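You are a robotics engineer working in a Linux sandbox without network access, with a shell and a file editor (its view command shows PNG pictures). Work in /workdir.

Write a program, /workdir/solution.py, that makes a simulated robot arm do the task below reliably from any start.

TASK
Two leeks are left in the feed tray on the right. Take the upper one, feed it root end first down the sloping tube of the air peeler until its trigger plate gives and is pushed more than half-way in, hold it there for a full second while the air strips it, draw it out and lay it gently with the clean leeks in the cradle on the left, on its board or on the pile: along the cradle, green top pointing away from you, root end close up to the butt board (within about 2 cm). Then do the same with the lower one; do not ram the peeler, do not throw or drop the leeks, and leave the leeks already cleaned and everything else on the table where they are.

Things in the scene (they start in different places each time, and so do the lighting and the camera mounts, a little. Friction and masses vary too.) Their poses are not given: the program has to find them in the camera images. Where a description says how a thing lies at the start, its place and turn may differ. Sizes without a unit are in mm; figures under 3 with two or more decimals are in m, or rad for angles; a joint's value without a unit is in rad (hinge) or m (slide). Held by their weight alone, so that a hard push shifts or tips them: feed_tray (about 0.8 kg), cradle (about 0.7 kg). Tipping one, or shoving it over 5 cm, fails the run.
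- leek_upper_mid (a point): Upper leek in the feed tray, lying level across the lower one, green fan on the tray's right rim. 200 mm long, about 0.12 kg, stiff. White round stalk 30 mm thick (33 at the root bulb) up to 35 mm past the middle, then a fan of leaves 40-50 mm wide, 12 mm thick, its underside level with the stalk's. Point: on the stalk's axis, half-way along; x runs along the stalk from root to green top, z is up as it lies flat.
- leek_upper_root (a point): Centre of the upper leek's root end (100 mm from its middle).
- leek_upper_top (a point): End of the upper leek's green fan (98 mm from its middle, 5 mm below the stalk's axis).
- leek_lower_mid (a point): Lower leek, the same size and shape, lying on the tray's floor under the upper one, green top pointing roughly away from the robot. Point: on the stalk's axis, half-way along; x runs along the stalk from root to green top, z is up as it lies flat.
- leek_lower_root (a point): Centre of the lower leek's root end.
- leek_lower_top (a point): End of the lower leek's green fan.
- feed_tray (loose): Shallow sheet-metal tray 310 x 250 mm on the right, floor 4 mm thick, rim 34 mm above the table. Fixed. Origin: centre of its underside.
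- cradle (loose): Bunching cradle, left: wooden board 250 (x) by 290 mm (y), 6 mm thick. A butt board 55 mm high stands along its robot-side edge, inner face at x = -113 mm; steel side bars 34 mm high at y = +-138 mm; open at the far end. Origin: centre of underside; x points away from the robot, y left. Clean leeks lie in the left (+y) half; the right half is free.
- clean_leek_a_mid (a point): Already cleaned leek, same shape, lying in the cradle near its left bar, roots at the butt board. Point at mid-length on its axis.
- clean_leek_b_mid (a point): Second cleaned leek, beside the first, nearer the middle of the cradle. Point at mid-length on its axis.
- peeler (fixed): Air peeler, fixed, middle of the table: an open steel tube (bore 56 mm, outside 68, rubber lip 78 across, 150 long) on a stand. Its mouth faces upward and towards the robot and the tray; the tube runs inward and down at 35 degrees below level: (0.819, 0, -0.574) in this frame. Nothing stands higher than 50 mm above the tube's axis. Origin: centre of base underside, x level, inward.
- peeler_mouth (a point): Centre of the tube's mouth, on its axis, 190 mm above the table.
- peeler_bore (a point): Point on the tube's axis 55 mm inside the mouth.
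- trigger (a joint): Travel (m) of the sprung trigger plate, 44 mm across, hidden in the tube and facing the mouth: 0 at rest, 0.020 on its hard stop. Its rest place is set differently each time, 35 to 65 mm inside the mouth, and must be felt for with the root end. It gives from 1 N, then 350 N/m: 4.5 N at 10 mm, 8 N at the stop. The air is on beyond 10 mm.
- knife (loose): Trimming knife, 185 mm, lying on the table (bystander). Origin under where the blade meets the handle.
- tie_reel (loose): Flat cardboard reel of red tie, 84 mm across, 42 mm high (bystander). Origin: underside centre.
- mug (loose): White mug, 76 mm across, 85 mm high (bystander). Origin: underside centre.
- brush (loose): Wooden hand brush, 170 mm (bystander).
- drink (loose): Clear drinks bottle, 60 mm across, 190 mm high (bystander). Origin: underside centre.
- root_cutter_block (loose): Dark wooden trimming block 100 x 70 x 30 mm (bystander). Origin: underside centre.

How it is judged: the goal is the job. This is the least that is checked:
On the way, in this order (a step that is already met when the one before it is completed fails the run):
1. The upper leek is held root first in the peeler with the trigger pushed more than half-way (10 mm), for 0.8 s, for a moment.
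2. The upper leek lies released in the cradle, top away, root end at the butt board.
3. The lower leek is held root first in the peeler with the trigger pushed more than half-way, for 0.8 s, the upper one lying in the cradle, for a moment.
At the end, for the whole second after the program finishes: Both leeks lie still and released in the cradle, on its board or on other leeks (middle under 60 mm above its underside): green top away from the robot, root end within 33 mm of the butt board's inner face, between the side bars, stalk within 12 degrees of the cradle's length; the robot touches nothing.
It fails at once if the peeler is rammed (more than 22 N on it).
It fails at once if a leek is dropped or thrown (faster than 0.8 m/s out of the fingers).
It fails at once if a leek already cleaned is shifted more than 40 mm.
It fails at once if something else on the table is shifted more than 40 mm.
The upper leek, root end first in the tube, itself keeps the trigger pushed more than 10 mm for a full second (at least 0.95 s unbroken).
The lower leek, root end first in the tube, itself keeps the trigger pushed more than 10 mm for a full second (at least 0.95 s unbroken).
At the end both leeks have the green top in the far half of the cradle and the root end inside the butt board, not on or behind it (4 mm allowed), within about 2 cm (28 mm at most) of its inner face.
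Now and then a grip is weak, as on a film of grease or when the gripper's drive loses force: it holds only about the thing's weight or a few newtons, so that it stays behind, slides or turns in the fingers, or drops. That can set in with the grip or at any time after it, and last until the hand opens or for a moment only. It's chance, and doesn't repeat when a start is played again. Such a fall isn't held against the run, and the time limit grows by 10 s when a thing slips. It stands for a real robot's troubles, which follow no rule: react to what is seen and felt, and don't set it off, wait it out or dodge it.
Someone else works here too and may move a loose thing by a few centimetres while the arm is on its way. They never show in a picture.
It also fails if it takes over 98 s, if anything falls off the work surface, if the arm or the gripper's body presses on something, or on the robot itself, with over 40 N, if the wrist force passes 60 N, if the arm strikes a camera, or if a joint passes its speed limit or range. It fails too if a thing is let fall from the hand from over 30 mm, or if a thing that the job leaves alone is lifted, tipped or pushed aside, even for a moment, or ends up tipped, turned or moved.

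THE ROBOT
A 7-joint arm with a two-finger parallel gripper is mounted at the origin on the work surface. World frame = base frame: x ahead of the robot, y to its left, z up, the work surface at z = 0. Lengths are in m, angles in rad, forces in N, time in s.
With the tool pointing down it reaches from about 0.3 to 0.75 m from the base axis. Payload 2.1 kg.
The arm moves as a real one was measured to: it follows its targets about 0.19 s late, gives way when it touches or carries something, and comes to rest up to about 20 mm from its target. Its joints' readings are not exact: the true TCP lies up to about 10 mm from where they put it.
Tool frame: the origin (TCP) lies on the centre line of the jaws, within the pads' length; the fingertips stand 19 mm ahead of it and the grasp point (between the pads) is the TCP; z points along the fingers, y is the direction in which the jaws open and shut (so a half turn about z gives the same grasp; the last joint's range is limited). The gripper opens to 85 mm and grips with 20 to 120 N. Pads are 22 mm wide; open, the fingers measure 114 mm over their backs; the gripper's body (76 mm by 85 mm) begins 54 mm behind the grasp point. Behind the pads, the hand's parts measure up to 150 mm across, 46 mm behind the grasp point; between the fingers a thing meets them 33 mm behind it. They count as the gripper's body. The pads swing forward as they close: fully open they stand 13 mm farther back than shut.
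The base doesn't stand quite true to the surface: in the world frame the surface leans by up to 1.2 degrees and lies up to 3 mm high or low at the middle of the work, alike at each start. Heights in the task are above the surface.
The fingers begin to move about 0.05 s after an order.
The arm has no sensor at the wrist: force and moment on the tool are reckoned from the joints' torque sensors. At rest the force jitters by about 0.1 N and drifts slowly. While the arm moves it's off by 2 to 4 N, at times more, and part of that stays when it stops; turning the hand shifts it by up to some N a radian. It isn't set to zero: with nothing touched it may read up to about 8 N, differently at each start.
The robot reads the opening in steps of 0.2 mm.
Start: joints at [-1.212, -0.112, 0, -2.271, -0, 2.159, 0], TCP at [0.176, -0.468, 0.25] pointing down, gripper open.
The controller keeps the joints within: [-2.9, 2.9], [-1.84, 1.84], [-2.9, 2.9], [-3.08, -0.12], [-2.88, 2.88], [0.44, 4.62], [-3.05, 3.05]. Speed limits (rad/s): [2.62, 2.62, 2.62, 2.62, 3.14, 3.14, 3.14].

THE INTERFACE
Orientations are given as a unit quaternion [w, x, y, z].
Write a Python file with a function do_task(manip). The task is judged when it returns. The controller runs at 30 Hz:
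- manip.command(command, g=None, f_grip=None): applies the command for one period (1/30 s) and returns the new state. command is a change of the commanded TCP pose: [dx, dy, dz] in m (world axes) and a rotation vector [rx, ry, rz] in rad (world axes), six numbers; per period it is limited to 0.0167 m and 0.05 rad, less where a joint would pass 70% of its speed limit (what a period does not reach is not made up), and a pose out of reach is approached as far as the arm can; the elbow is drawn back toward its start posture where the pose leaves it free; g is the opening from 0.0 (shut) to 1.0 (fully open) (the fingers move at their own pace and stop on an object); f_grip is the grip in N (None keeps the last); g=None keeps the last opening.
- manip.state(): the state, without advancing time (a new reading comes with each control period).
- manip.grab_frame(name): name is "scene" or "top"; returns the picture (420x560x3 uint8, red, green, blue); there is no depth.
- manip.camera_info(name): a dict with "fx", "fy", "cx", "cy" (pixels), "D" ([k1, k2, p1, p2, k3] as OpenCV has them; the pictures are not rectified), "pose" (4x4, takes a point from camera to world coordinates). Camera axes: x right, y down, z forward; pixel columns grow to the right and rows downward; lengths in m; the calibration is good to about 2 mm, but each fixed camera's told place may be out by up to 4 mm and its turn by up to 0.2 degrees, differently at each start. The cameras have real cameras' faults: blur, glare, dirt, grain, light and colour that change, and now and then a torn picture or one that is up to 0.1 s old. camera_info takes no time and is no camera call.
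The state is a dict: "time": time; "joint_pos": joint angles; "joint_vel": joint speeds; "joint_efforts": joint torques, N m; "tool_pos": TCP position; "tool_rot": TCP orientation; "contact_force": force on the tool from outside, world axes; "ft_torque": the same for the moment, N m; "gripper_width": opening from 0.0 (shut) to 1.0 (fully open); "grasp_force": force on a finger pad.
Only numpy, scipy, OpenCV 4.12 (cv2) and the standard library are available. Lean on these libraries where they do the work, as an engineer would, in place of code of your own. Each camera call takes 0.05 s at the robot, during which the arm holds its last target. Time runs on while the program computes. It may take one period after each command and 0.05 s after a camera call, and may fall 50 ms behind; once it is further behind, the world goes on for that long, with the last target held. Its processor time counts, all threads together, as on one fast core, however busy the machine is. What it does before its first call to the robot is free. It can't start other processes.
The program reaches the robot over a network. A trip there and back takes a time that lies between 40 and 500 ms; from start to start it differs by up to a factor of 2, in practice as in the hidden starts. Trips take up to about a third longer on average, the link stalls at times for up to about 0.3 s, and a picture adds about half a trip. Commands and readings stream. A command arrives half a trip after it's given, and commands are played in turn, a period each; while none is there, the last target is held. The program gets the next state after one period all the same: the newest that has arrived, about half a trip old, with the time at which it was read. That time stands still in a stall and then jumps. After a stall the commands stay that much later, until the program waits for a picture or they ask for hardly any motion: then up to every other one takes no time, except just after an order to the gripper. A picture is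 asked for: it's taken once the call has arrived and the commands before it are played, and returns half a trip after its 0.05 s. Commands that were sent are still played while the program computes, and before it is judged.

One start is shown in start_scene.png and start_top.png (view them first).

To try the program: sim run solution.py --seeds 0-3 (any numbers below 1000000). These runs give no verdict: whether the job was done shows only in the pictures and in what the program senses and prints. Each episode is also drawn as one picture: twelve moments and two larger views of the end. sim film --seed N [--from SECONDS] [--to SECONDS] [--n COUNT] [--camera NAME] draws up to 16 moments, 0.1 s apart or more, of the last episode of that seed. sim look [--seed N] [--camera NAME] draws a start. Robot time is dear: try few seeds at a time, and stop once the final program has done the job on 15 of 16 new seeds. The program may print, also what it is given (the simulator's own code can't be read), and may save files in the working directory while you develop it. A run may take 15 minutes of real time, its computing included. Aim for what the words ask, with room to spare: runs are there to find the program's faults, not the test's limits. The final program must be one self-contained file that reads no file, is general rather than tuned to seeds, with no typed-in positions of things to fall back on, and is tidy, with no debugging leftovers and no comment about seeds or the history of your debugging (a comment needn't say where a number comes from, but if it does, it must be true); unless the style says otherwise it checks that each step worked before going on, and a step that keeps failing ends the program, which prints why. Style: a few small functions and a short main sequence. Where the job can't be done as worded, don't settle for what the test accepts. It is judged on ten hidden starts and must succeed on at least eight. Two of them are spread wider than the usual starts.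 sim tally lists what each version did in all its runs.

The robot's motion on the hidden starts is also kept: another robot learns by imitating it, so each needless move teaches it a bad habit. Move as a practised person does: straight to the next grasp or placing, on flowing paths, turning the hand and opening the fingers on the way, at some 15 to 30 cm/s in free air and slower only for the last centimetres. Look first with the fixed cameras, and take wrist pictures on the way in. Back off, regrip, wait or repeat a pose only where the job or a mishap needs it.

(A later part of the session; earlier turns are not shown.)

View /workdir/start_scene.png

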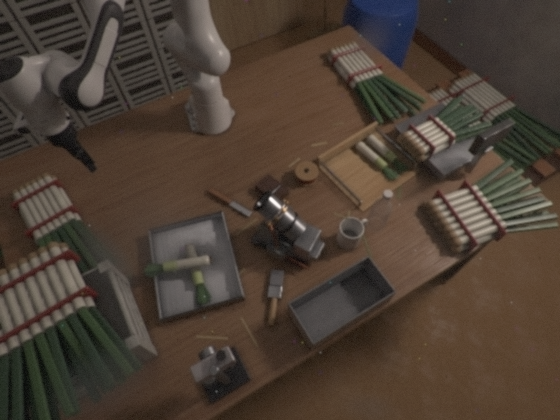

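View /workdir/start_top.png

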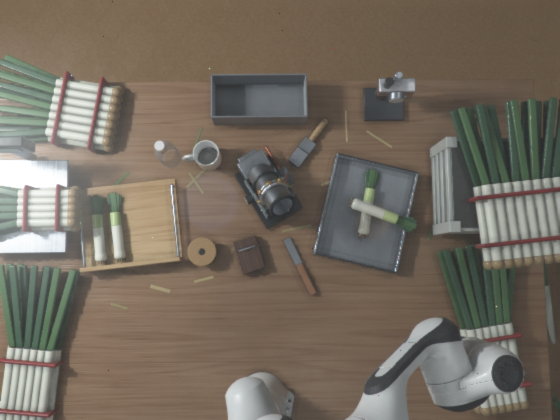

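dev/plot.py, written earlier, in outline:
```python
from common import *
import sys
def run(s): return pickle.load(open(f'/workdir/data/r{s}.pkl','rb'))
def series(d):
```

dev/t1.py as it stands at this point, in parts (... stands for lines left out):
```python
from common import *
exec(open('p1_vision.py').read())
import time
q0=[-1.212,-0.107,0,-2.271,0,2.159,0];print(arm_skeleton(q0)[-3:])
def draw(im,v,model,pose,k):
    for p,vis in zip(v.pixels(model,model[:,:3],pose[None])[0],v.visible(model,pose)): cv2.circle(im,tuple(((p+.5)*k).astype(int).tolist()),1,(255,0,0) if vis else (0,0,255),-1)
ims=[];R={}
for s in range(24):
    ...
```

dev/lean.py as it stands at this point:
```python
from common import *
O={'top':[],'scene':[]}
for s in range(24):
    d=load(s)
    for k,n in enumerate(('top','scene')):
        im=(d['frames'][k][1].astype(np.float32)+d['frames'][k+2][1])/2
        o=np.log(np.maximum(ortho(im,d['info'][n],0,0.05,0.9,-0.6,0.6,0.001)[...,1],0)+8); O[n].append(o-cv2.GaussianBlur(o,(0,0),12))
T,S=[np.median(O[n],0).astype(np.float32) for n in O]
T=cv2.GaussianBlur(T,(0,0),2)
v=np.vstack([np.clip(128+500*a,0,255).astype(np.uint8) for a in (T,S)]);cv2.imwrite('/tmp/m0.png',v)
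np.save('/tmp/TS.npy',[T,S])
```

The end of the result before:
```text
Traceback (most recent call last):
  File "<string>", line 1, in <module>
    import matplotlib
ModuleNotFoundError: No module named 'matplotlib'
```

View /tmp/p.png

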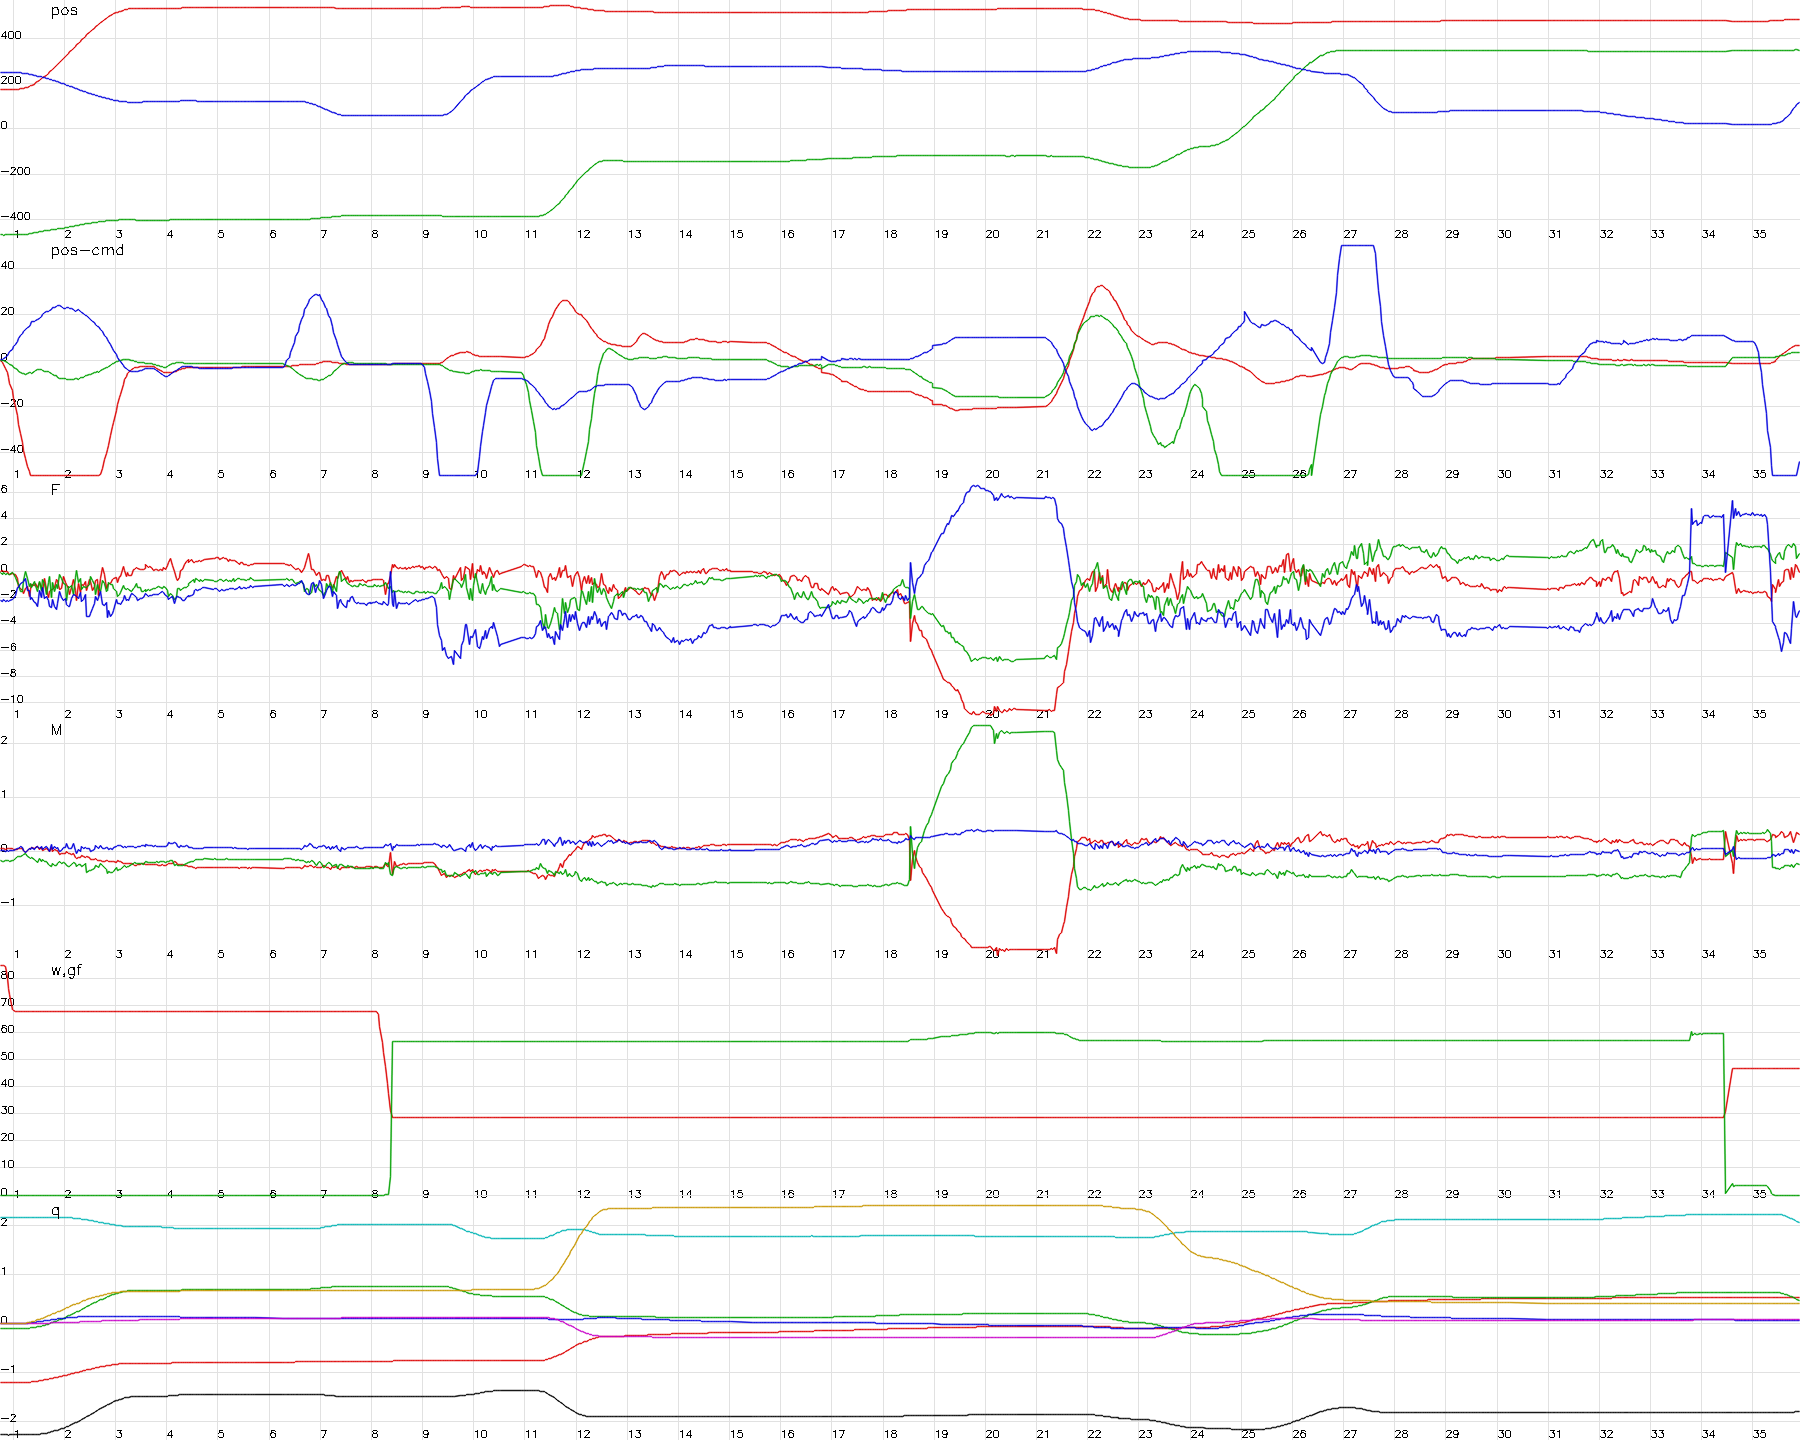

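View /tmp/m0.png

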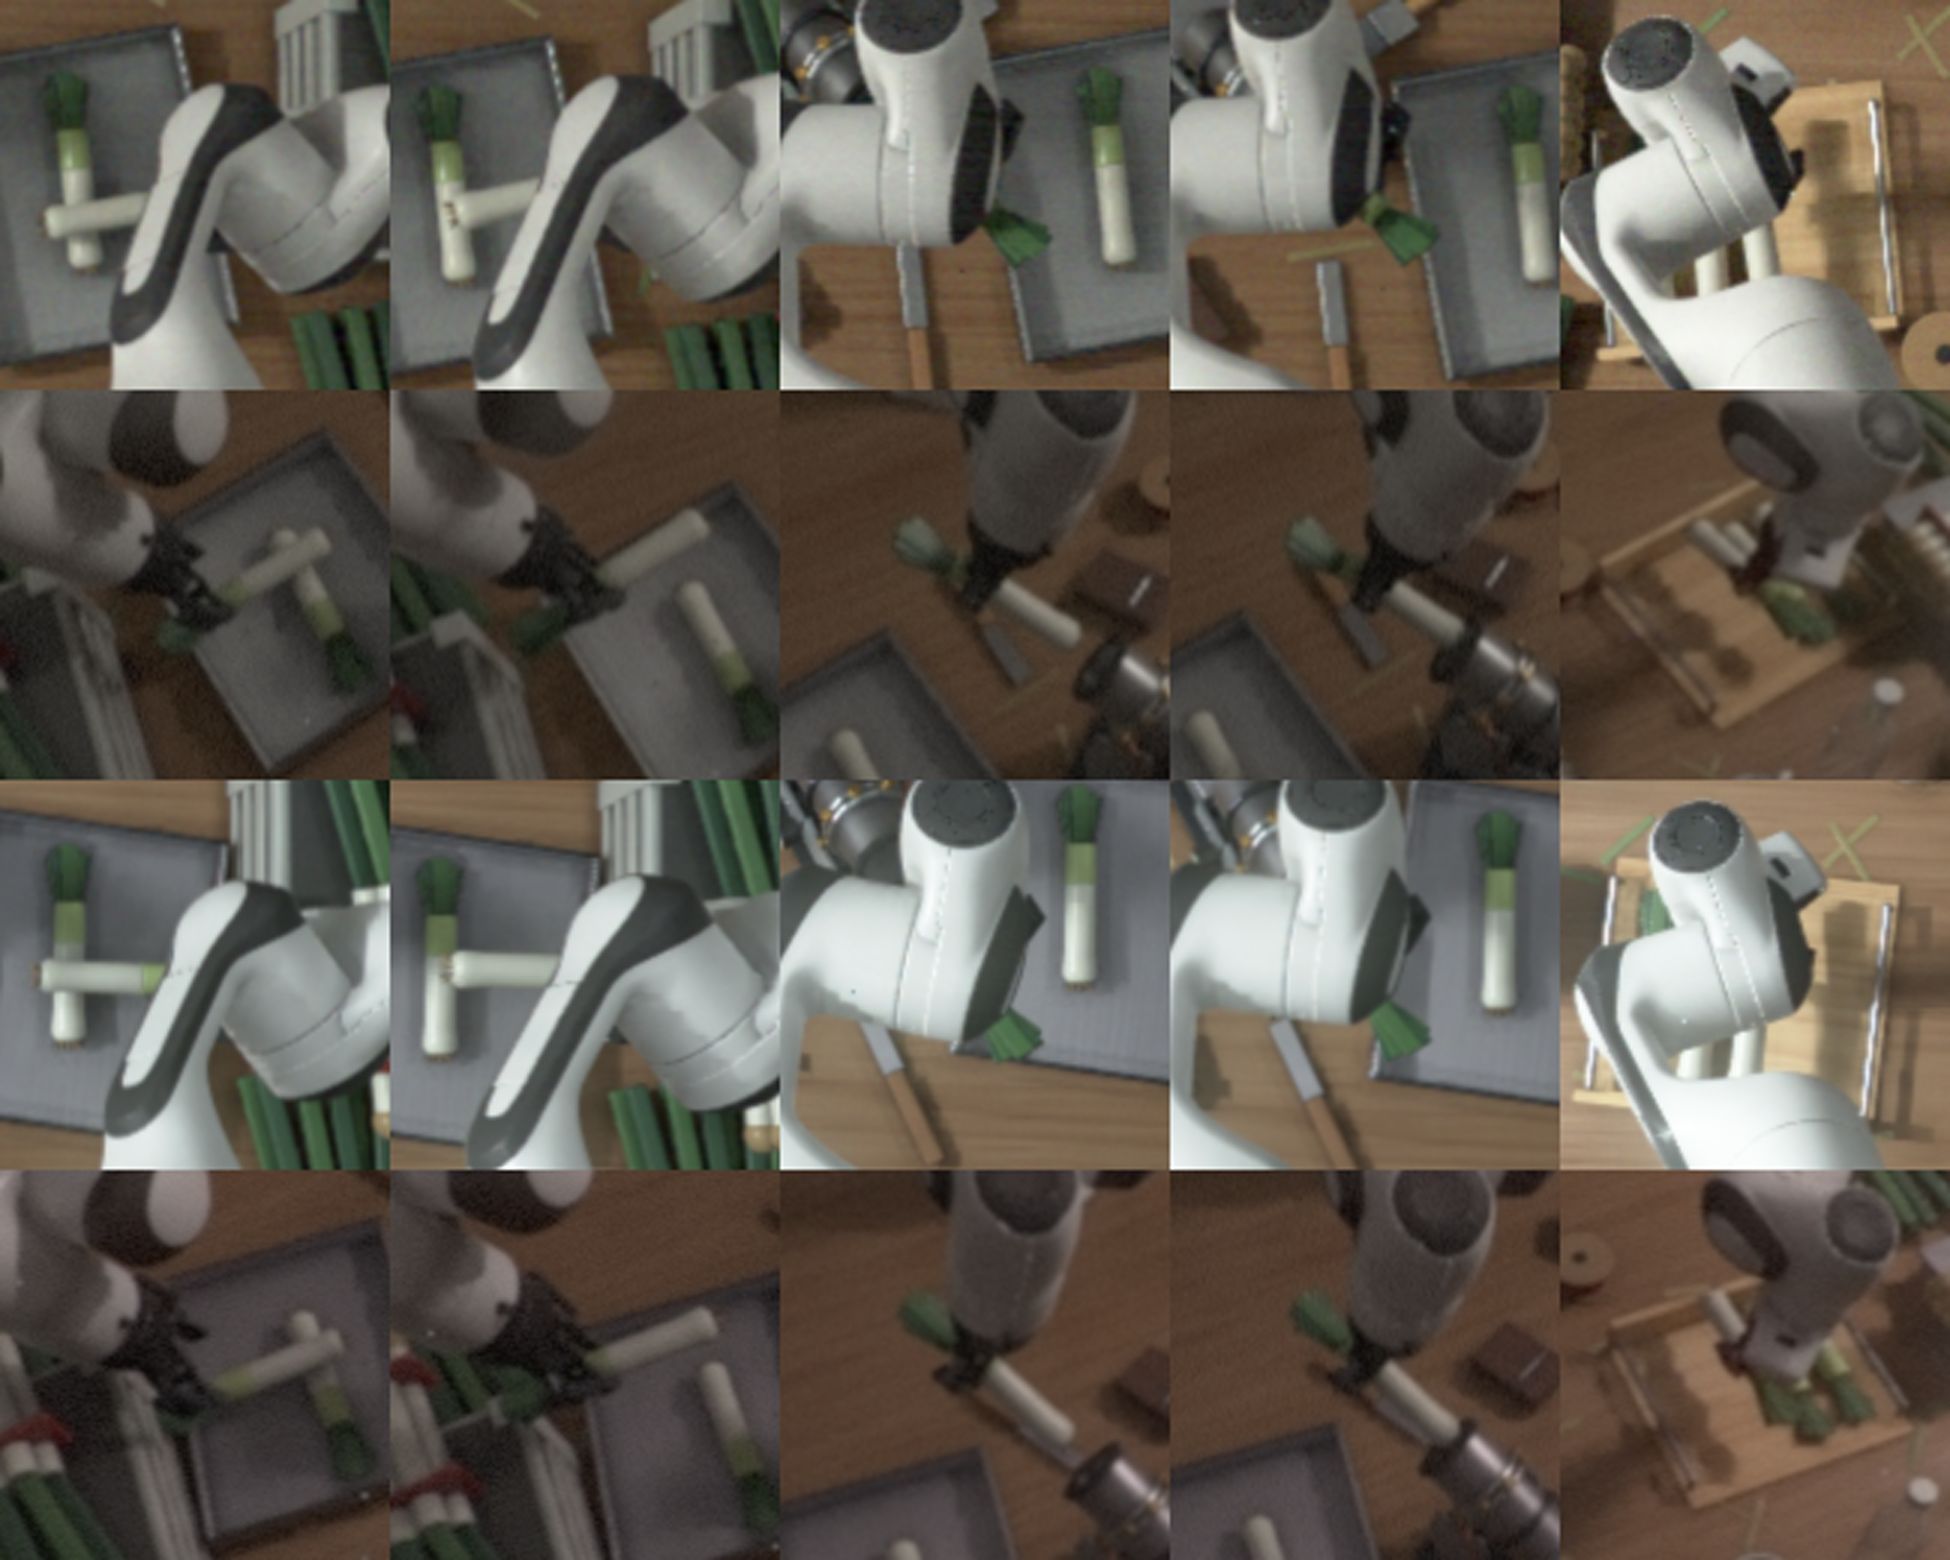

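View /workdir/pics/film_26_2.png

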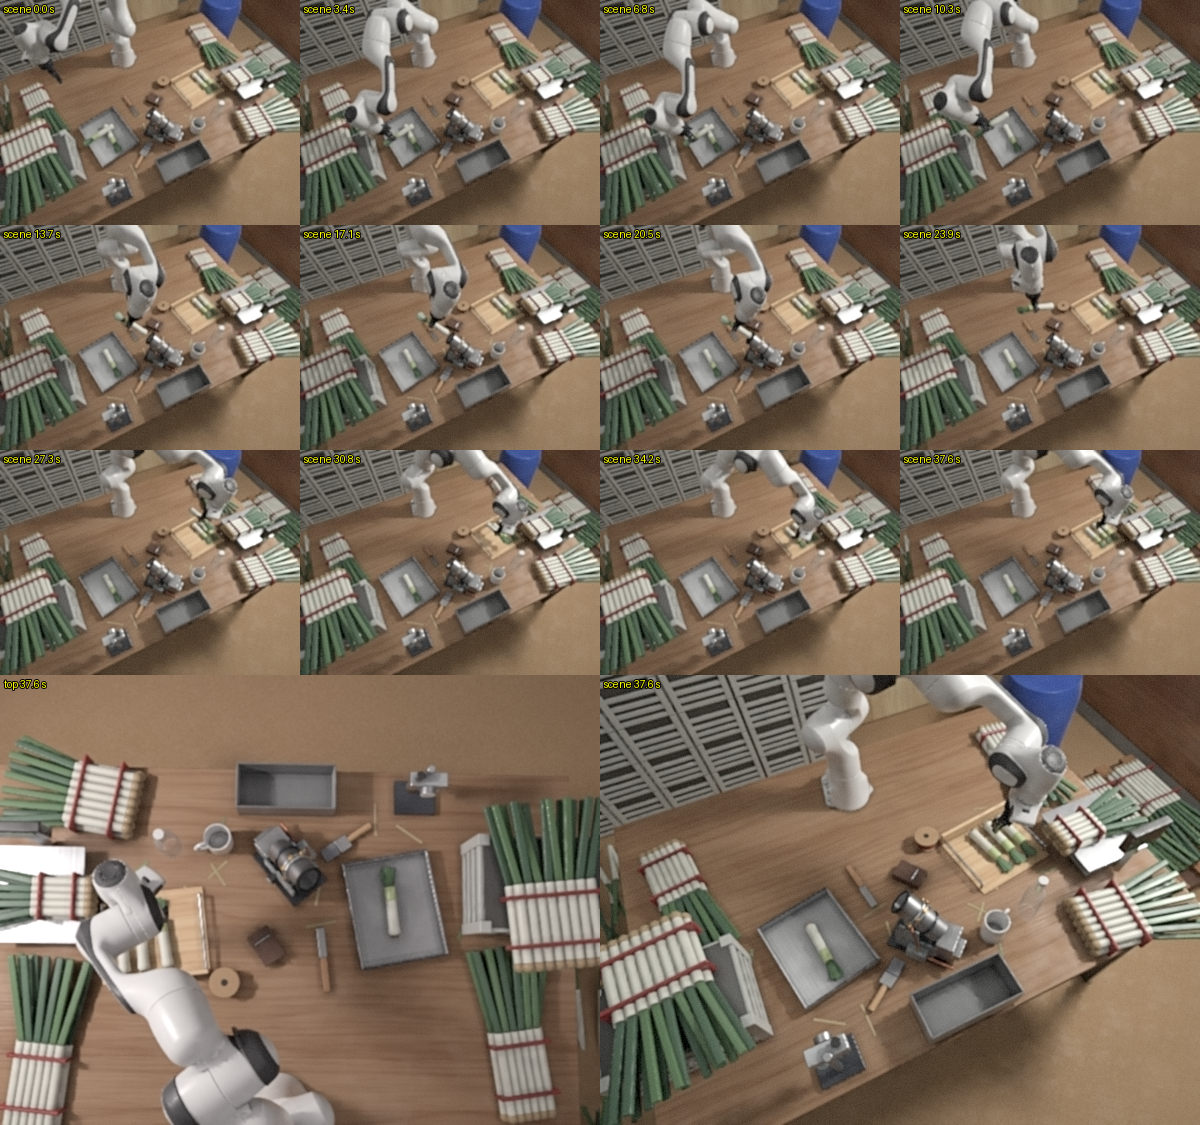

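```bash
cd /workdir/dev; cat > t2.py <<'E'
from plot import *
exec(open('p1_vision.py').read())
R2=pickle.load(open('r2.pkl','rb'))
def draw(im,v,model,pose,k,col=(255,0,0)):
    for p,vis in zip(v.pixels(model,model[:,:3],pose[None])[0],v.visible(model,pose)): cv2.circle(im,tuple(((p+.5)*k).astype(int).tolist()),1,col if vis else (0,0,255),-1)
ims=[]
for s in (2,3):
    d=run(s);pe,a,b,cr,sh=R2[s];sh=(sh[1]+sh[2])/2
    for i in (4,6,8,10):
        st=d['frames'][i+1][2];V=[View(f,d['info'][n],st['joint_pos'],sh*(n=='scene')) for n,f,_ in d['frames'][i:i+2]]
        R=Rotation.from_quat(st['tool_rot'],scalar_first=True);L=R*Rotation.from_euler('YX',[np.radians(15),np.pi]).inv()
        ax=L.apply([1,0,0]);mid=st['tool_pos']+L.apply([-.015,0,-.003]);g=np.r_[mid,np.arctan2(ax[1],ax[0]),np.arcsin(ax[2])]
        p,sc=fit(V,LEEK,g,[.025,.025,.025,.03,.2],.005,rounds=80,population=25)
        root=lambda p:p[:3]-.1*heading(*p[3:])
        print(s,i,round(sc,2),'mid',((p-g)[:3]*1e3).round(1),np.degrees(p-g)[3:].round(1),'root',((root(p)-root(g))*1e3).round(1),L.inv().apply((root(p)-root(g))*1e3).round(1))
        for v,(n,f,_) in zip(V,d['frames'][i:i+2]):
            im=cv2.resize((f/np.percentile(f,97)*230).clip(0,255).astype(np.uint8),None,fx=4,fy=4,interpolation=cv2.INTER_CUBIC);draw(im,v,LEEK,g,4,(255,255,0));draw(im,v,LEEK,p,4);draw(im,v,PEELER,pe,4,(0,255,255))
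            ims.append(cv2.getRectSubPix(im,(460,460),tuple(v.project(root(g)*.5+mid*.5)*4)))
montage(ims[0:8:2]+ims[1:8:2]+ims[8::2]+ims[9::2],4,'/tmp/m0.png')
E
python3 t2.py
```

View /tmp/m0.png

```text
2 4 0.51 mid [ 7.4  2.8 -0.3] [ 1.7 -2.8] root [4.5 2.2 4.6] [-1.4  4.8  4.6]
2 6 0.52 mid [-2.1  5.2  4.8] [ 1.7 -5.2] root [-0.3 10.3 12.4] [ 1.7 -7.9 14. ]
2 8 0.55 mid [-2.9  3.9 12.1] [ 1.7 -2. ] root [-3.   7.  14.9] [ 7.1 -7.2 13.3]
2 10 0.36 mid [18.7 -4.8 24.7] [  1.7 -10.2] root [20.6 -7.5 42.4] [ 19.7 -10.6  42.2]
3 4 0.53 mid [2.1 4.3 3.5] [-0.3 -2. ] root [2.6 4.2 7. ] [-4.3  2.5  7. ]
3 6 0.59 mid [-7.3  6.3  2.7] [ 1.7 -1.7] root [-7.2  9.3  5.1] [  4.1 -11.7   3.3]
3 8 0.56 mid [-8.7  6.5  5.9] [ 1.7 -0.1] root [-9.8  8.5  6.1] [  6.9 -12.4   2.4]
3 10 0.43 mid [-13.7  15.3 -23.9] [-0.6  0.8] root [-13.5  16.4 -25.4] [-15.   15.4 -25.2]
```

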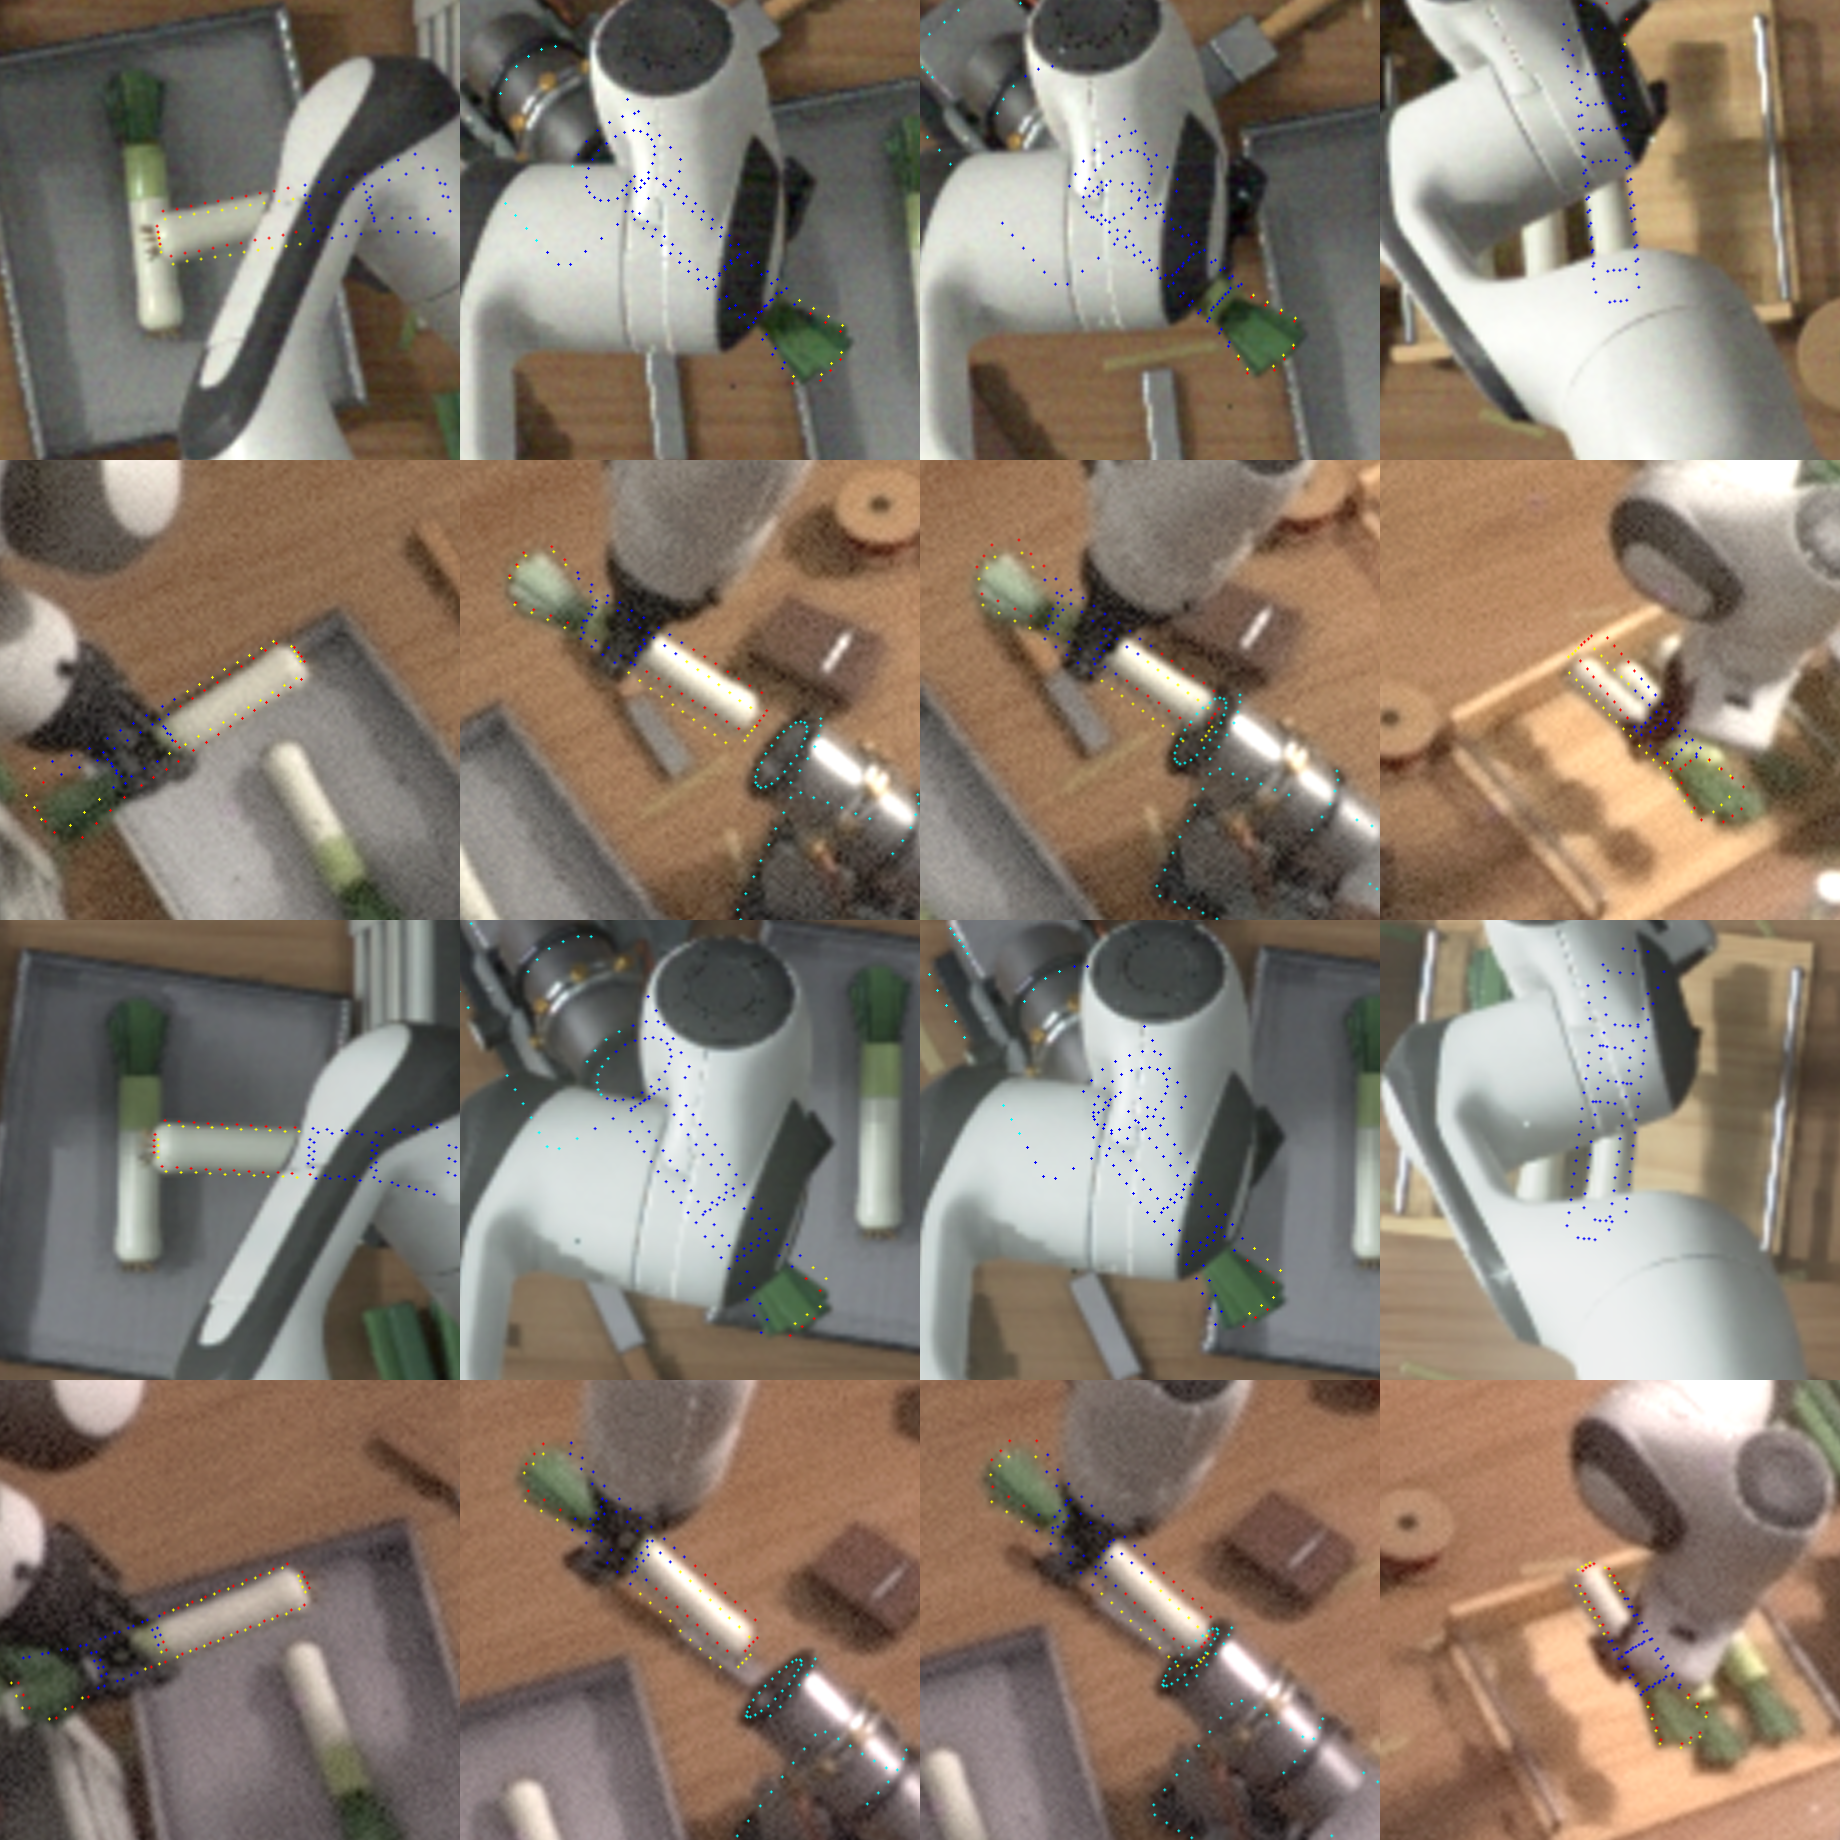

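```bash
cd /workdir/dev; cat > ik.py <<'E'
from plot import *
exec(open('p1_vision.py').read())
Q0=np.array([-1.212,-0.112,0,-2.271,0,2.159,0])
LK=[(0,0.333,0),(0,0,-1),(0,0.316,1),(0.0825,0,1),(-0.0825,0.384,-1),(0,0,1),(0.088,0,1)]
def frames(q):
    T=np.eye(4);o=[]
    for (a,d,t),x in zip(LK,q):
        ca,sa,c,s=np.cos(t*np.pi/2),np.sin(t*np.pi/2),np.cos(x),np.sin(x)
        T=T@np.array([[c,-s,0,a],[s*ca,c*ca,-sa,-d*sa],[s*sa,c*sa,ca,d*ca],[0,0,0,1]]);o.append(T)
    return o
def ik(p,R,q):
    q=q.copy()
    for i in range(120):
        F=frames(q);t=F[-1][:3,3]+.261*F[-1][:3,2]
        e=np.r_[p-t,(R*Rotation.from_matrix(F[-1][:3,:3]).inv()).as_rotvec()]
        J=np.array([np.r_[np.cross(f[:3,2],t-f[:3,3]),f[:3,2]] for f in F]).T;P=J.T@np.linalg.inv(J@J.T+1e-4*np.eye(6))
        dq=P@e+(np.eye(7)-P@J)@(np.array([0,0,-q[2],0,0,0,0]))*.2;q+=dq*min(1,.3/np.abs(dq).max())
    return q
def caps(q):
    F=frames(q);P=lambda i,v:F[i][:3,3]+F[i][:3,:3]@v
    return [(P(3,[0,0,0]),P(4,[0,0,-.2]),.065),(P(4,[0,.03,-.2]),P(4,[0,.09,0]),.045),(P(4,[0,.08,0]),P(4,[0,-.04,0]),.052),(P(5,[0,0,0]),P(6,[0,0,0]),.05),(P(6,[0,0,-.05]),P(6,[0,0,.11]),.047),(P(6,[0,0,.11]),P(6,[0,0,.19]),.043),(P(6,[0,-.03,.22]),P(6,[0,.03,.22]),.02)]
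def clear(q,cam,pt):
    ray=np.linspace(pt,pt+(cam-pt)*.6,60);m=9
    for a,b,r in caps(q):
        u=np.clip((ray-a)@(b-a)/((b-a)@(b-a)),0,1);m=min(m,np.linalg.norm(ray-a-u[:,None]*(b-a),axis=1).min()-r)
    return m
if __name__=='__main__':
    d=run(2);ims=[]
    for n,f,st in d['frames'][2:12]:
        v=View(f,d['info'][n],st['joint_pos']);m=np.zeros(f.shape[:2],np.uint8)
        for a,b,r in caps(st['joint_pos']): cv2.line(m,*v.project(np.array([a,b])).round().astype(int).tolist(),1,int(2*r*v.info['fx']/((b-v.origin)@v.axes[:,2])))
        f=f.copy();cv2.drawContours(f,cv2.findContours(m,1,1)[0],-1,(255,0,0));ims.append(cv2.getRectSubPix(f,(200,200),tuple(v.project(st['tool_pos']))))
    montage(ims[::2]+ims[1::2],5,'/tmp/m0.png',1.9)
    R2=pickle.load(open('r2.pkl','rb'));ct=np.array([.39,-.02,1.61]);cs=np.array([1.05,-.28,1.13])
    for lean in (0,15,25):
      for roll in (-45,-30,0,20,30,40):
        o=[]
        for s in range(24):
            pe=R2[s][0];ax=heading(pe[3],-SLOPE);m=pe[:3]+.19*UP
            R=Rotation.from_euler('ZYXYX',[0]*5) if 0 else Rotation.from_euler('ZYX',[pe[3]+np.pi,-SLOPE,np.radians(roll)])*Rotation.from_euler('YX',[np.radians(lean),np.pi])
            q=ik(m-.145*ax,R,np.array([-.2,.1,0,-1.9,-.2,1.8,2.4]));q2=ik(m-.03*ax,R,q)
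            o.append([clear(q,ct,m-.03*ax),clear(q,ct,m-.07*ax),clear(q,cs,m-.07*ax),q[6],q2[6],q2[3],q2[4],q2[5]])
        o=np.array(o);print(lean,roll,'top root',np.percentile(o[:,0]*1e3,[0,10,50]).round(),'top 40mm',np.percentile(o[:,1]*1e3,[0,10,50]).round(),'scene',np.percentile(o[:,2]*1e3,[0,50]).round(),'q7',o[:,3:5].min().round(2),o[:,3:5].max().round(2),'q4',o[:,5].max().round(2),'q6',o[:,7].min().round(2))
E
python3 ik.py
```

View /tmp/m0.png

```text
0 -45 top root [-39. -16.  15.] top 40mm [-44. -32.   0.] scene [-46. -11.] q7 2.08 2.92 q4 -0.2 q6 0.62
0 -30 top root [-42. -40. -32.] top 40mm [-43. -40. -32.] scene [-49. -32.] q7 2.14 3.0 q4 -0.44 q6 0.82
0 0 top root [-51. -49. -41.] top 40mm [-41. -40. -35.] scene [16. 23.] q7 2.26 3.16 q4 -1.38 q6 1.45
0 20 top root [-24. -20. -10.] top 40mm [-27. -25. -19.] scene [33. 37.] q7 2.44 3.28 q4 -1.7 q6 1.49
0 30 top root [ 1.  4. 10.] top 40mm [-13. -11.  -7.] scene [37. 43.] q7 2.57 3.33 q4 -1.78 q6 1.47
0 40 top root [17. 19. 23.] top 40mm [-2.  0.  5.] scene [41. 48.] q7 2.75 3.38 q4 -1.81 q6 1.45
15 -45 top root [-2. 14. 35.] top 40mm [-20.  -5.  17.] scene [-7. 35.] q7 2.22 2.91 q4 -0.63 q6 0.96
15 -30 top root [-40. -36. -26.] top 40mm [-41. -41. -34.] scene [-14.  29.] q7 2.15 2.99 q4 -1.08 q6 1.28
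15 0 top root [-49. -46. -39.] top 40mm [-46. -46. -42.] scene [31. 39.] q7 2.14 3.17 q4 -1.65 q6 1.78
15 20 top root [-15.  -9.   1.] top 40mm [-24. -19. -11.] scene [43. 50.] q7 2.23 3.28 q4 -1.94 q6 1.81
15 30 top root [12. 16. 24.] top 40mm [-2. -1.  3.] scene [46. 54.] q7 2.33 3.33 q4 -2.05 q6 1.78
15 40 top root [32. 32. 37.] top 40mm [ 8.  9. 13.] scene [50. 57.] q7 2.5 3.39 q4 -2.07 q6 1.75
25 -45 top root [17. 33. 43.] top 40mm [-3. 13. 23.] scene [29. 46.] q7 2.23 2.92 q4 -1.11 q6 1.22
25 -30 top root [-33. -18.  -8.] top 40mm [-38. -34. -26.] scene [30. 44.] q7 2.13 3.0 q4 -1.36 q6 1.5
25 0 top root [-44. -34. -11.] top 40mm [-46. -42. -30.] scene [41. 49.] q7 2.02 3.17 q4 -1.8 q6 2.0
25 20 top root [-1.  4. 17.] top 40mm [-13.  -9.  -1.] scene [49. 58.] q7 2.02 3.3 q4 -2.07 q6 2.02
25 30 top root [28. 30. 36.] top 40mm [ 8.  8. 13.] scene [51. 60.] q7 2.07 3.36 q4 -2.18 q6 1.99
25 40 top root [41. 41. 46.] top 40mm [16. 17. 21.] scene [55. 62.] q7 2.19 3.41 q4 -2.24 q6 1.96
```

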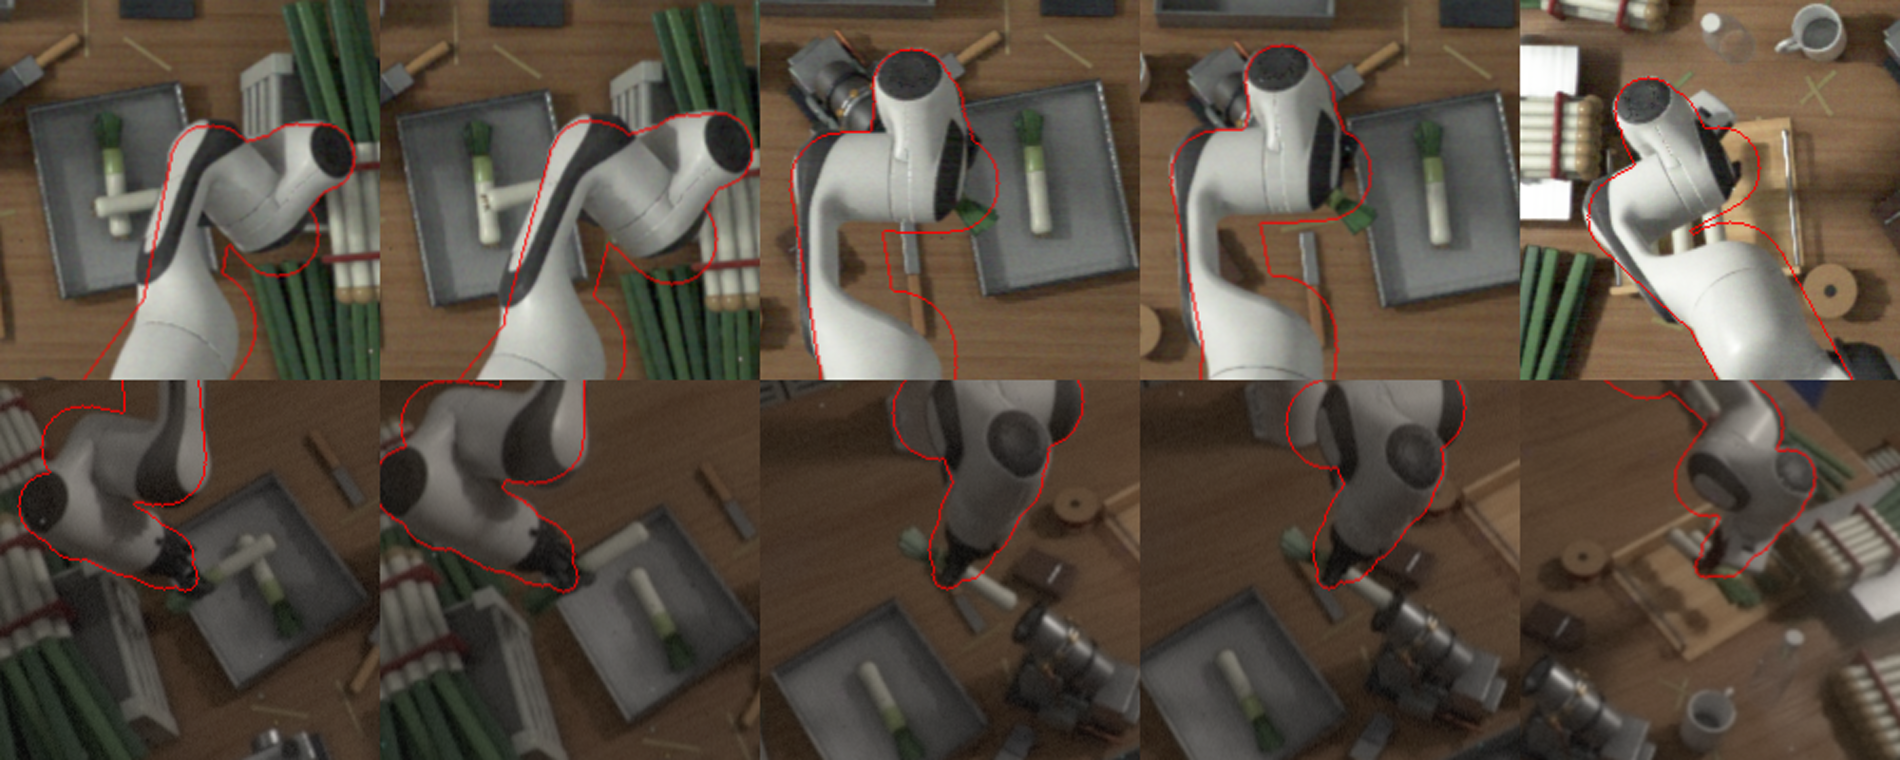

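```bash
cd /workdir/dev; python3 - <<'E'
from plot import *
for s in range(24):
    d=load(s);o=[]
    for k in (0,1):
        a,b=[cv2.GaussianBlur(d['frames'][k+i][1][...,1].astype(np.float32),(0,0),1) for i in (0,2)]
        e=np.abs(a/a.mean()-b/b.mean()).mean(1);o+=[round(float(np.median(e)),3),round(float(e.max()),3),round(float(a.mean()/b.mean()),2)]
    print(s,o)
for s in (2,3):
    t,c,p,F,M,w,gf,q=series(run(s));k=np.arange(len(t))
    best=[]
    for D in range(0,12):
        for a in (1,.6,.45,.35,.28,.22,.18,.15):
            f=c.copy()
            for i in range(1,100): f[i]=f[i-1]+a*(c[max(i-D,0)]-f[i-1])
            best.append(((f-p)[5:90].std(0).sum().round(4),D,a))
    print(sorted(best)[:5]);print(np.round([f[2]['time'] for f in run(s)['frames']],2)); print(np.unique(np.diff(t).round(2),return_counts=True))
E
```

```text
0 [0.001, 0.001, 1.0, 0.081, 0.144, 1.0]
1 [0.002, 0.002, 1.0, 0.041, 0.06, 1.0]
2 [0.039, 0.069, 1.0, 0.026, 0.038, 1.0]
3 [0.005, 0.009, 0.99, 0.011, 0.015, 1.03]
4 [0.057, 0.097, 1.02, 0.072, 0.124, 0.95]
5 [0.001, 0.001, 1.0, 0.027, 0.04, 1.01]
6 [0.027, 0.055, 1.0, 0.014, 0.021, 1.0]
7 [0.006, 0.011, 1.0, 0.044, 0.061, 1.0]
8 [0.056, 0.104, 1.01, 0.009, 0.012, 1.0]
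9 [0.017, 0.027, 1.0, 0.011, 0.016, 1.03]
10 [0.004, 0.009, 1.01, 0.017, 0.026, 1.0]
11 [0.143, 0.232, 1.03, 0.027, 0.037, 0.95]
12 [0.004, 0.006, 0.99, 0.014, 0.021, 1.01]
13 [0.016, 0.029, 1.0, 0.011, 0.015, 1.0]
14 [0.125, 0.192, 0.98, 0.143, 0.22, 1.03]
15 [0.003, 0.005, 1.0, 0.041, 0.051, 1.0]
16 [0.015, 0.021, 1.0, 0.025, 0.035, 1.0]
17 [0.037, 0.057, 0.99, 0.025, 0.034, 1.01]
18 [0.003, 0.005, 1.0, 0.027, 0.033, 1.07]
19 [0.001, 0.002, 1.0, 0.013, 0.019, 1.03]
20 [0.223, 0.39, 1.03, 0.044, 0.062, 1.0]
21 [0.002, 0.003, 1.0, 0.04, 0.055, 1.04]
22 [0.202, 0.369, 1.06, 0.013, 0.022, 1.0]
23 [0.001, 0.002, 1.0, 0.034, 0.042, 1.0]
[(np.float64(0.0057), 8, 0.45), (np.float64(0.0057), 9, 1), (np.float64(0.006), 7, 0.35), (np.float64(0.0062), 8, 0.6), (np.float64(0.0063), 7, 0.28)]
[ 0.22  0.38  6.04  6.23 10.72 10.9  15.24 15.42 20.94 21.12 30.58 30.93
 36.08 36.27]
(array([0.  , 0.01, 0.02, 0.03, 0.04, 0.05, 0.06, 0.08, 0.09, 0.12, 0.13,
       0.15, 0.17, 0.18, 0.41, 0.42, 0.54, 0.56, 0.72]), array([ 26,   8, 169, 494, 214,  45,   9,   1,   3,   2,   1,   1,   1,
         2,   1,   1,   1,   1,   1]))
[(np.float64(0.0062), 8, 0.35), (np.float64(0.0062), 9, 0.6), (np.float64(0.0064), 7, 0.28), (np.float64(0.0064), 10, 1), (np.float64(0.0067), 9, 0.45)]
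[ 0.14  0.32  5.71  5.89 10.41 10.58 14.93 15.3  20.74 20.93 30.47 30.66
 36.12 36.29]
(array([0.  , 0.01, 0.02, 0.03, 0.04, 0.05, 0.06, 0.07, 0.1 , 0.11, 0.43,
       0.45, 0.6 ]), array([  5,   9, 170, 533, 193,  56,  18,   1,   1,   1,   3,   1,   1]))
```

```bash
cd /workdir/dev; python3 - <<'E'
from plot import *
ims=[]
for s in (20,22,14):
    d=load(s);a,b=d['frames'][0][1],d['frames'][2][1];ims+=[a,b,np.clip(128+2*(a.astype(int)-b),0,255).astype(np.uint8)]
montage(ims,3,'/tmp/m0.png')
E
```

View /tmp/m0.png

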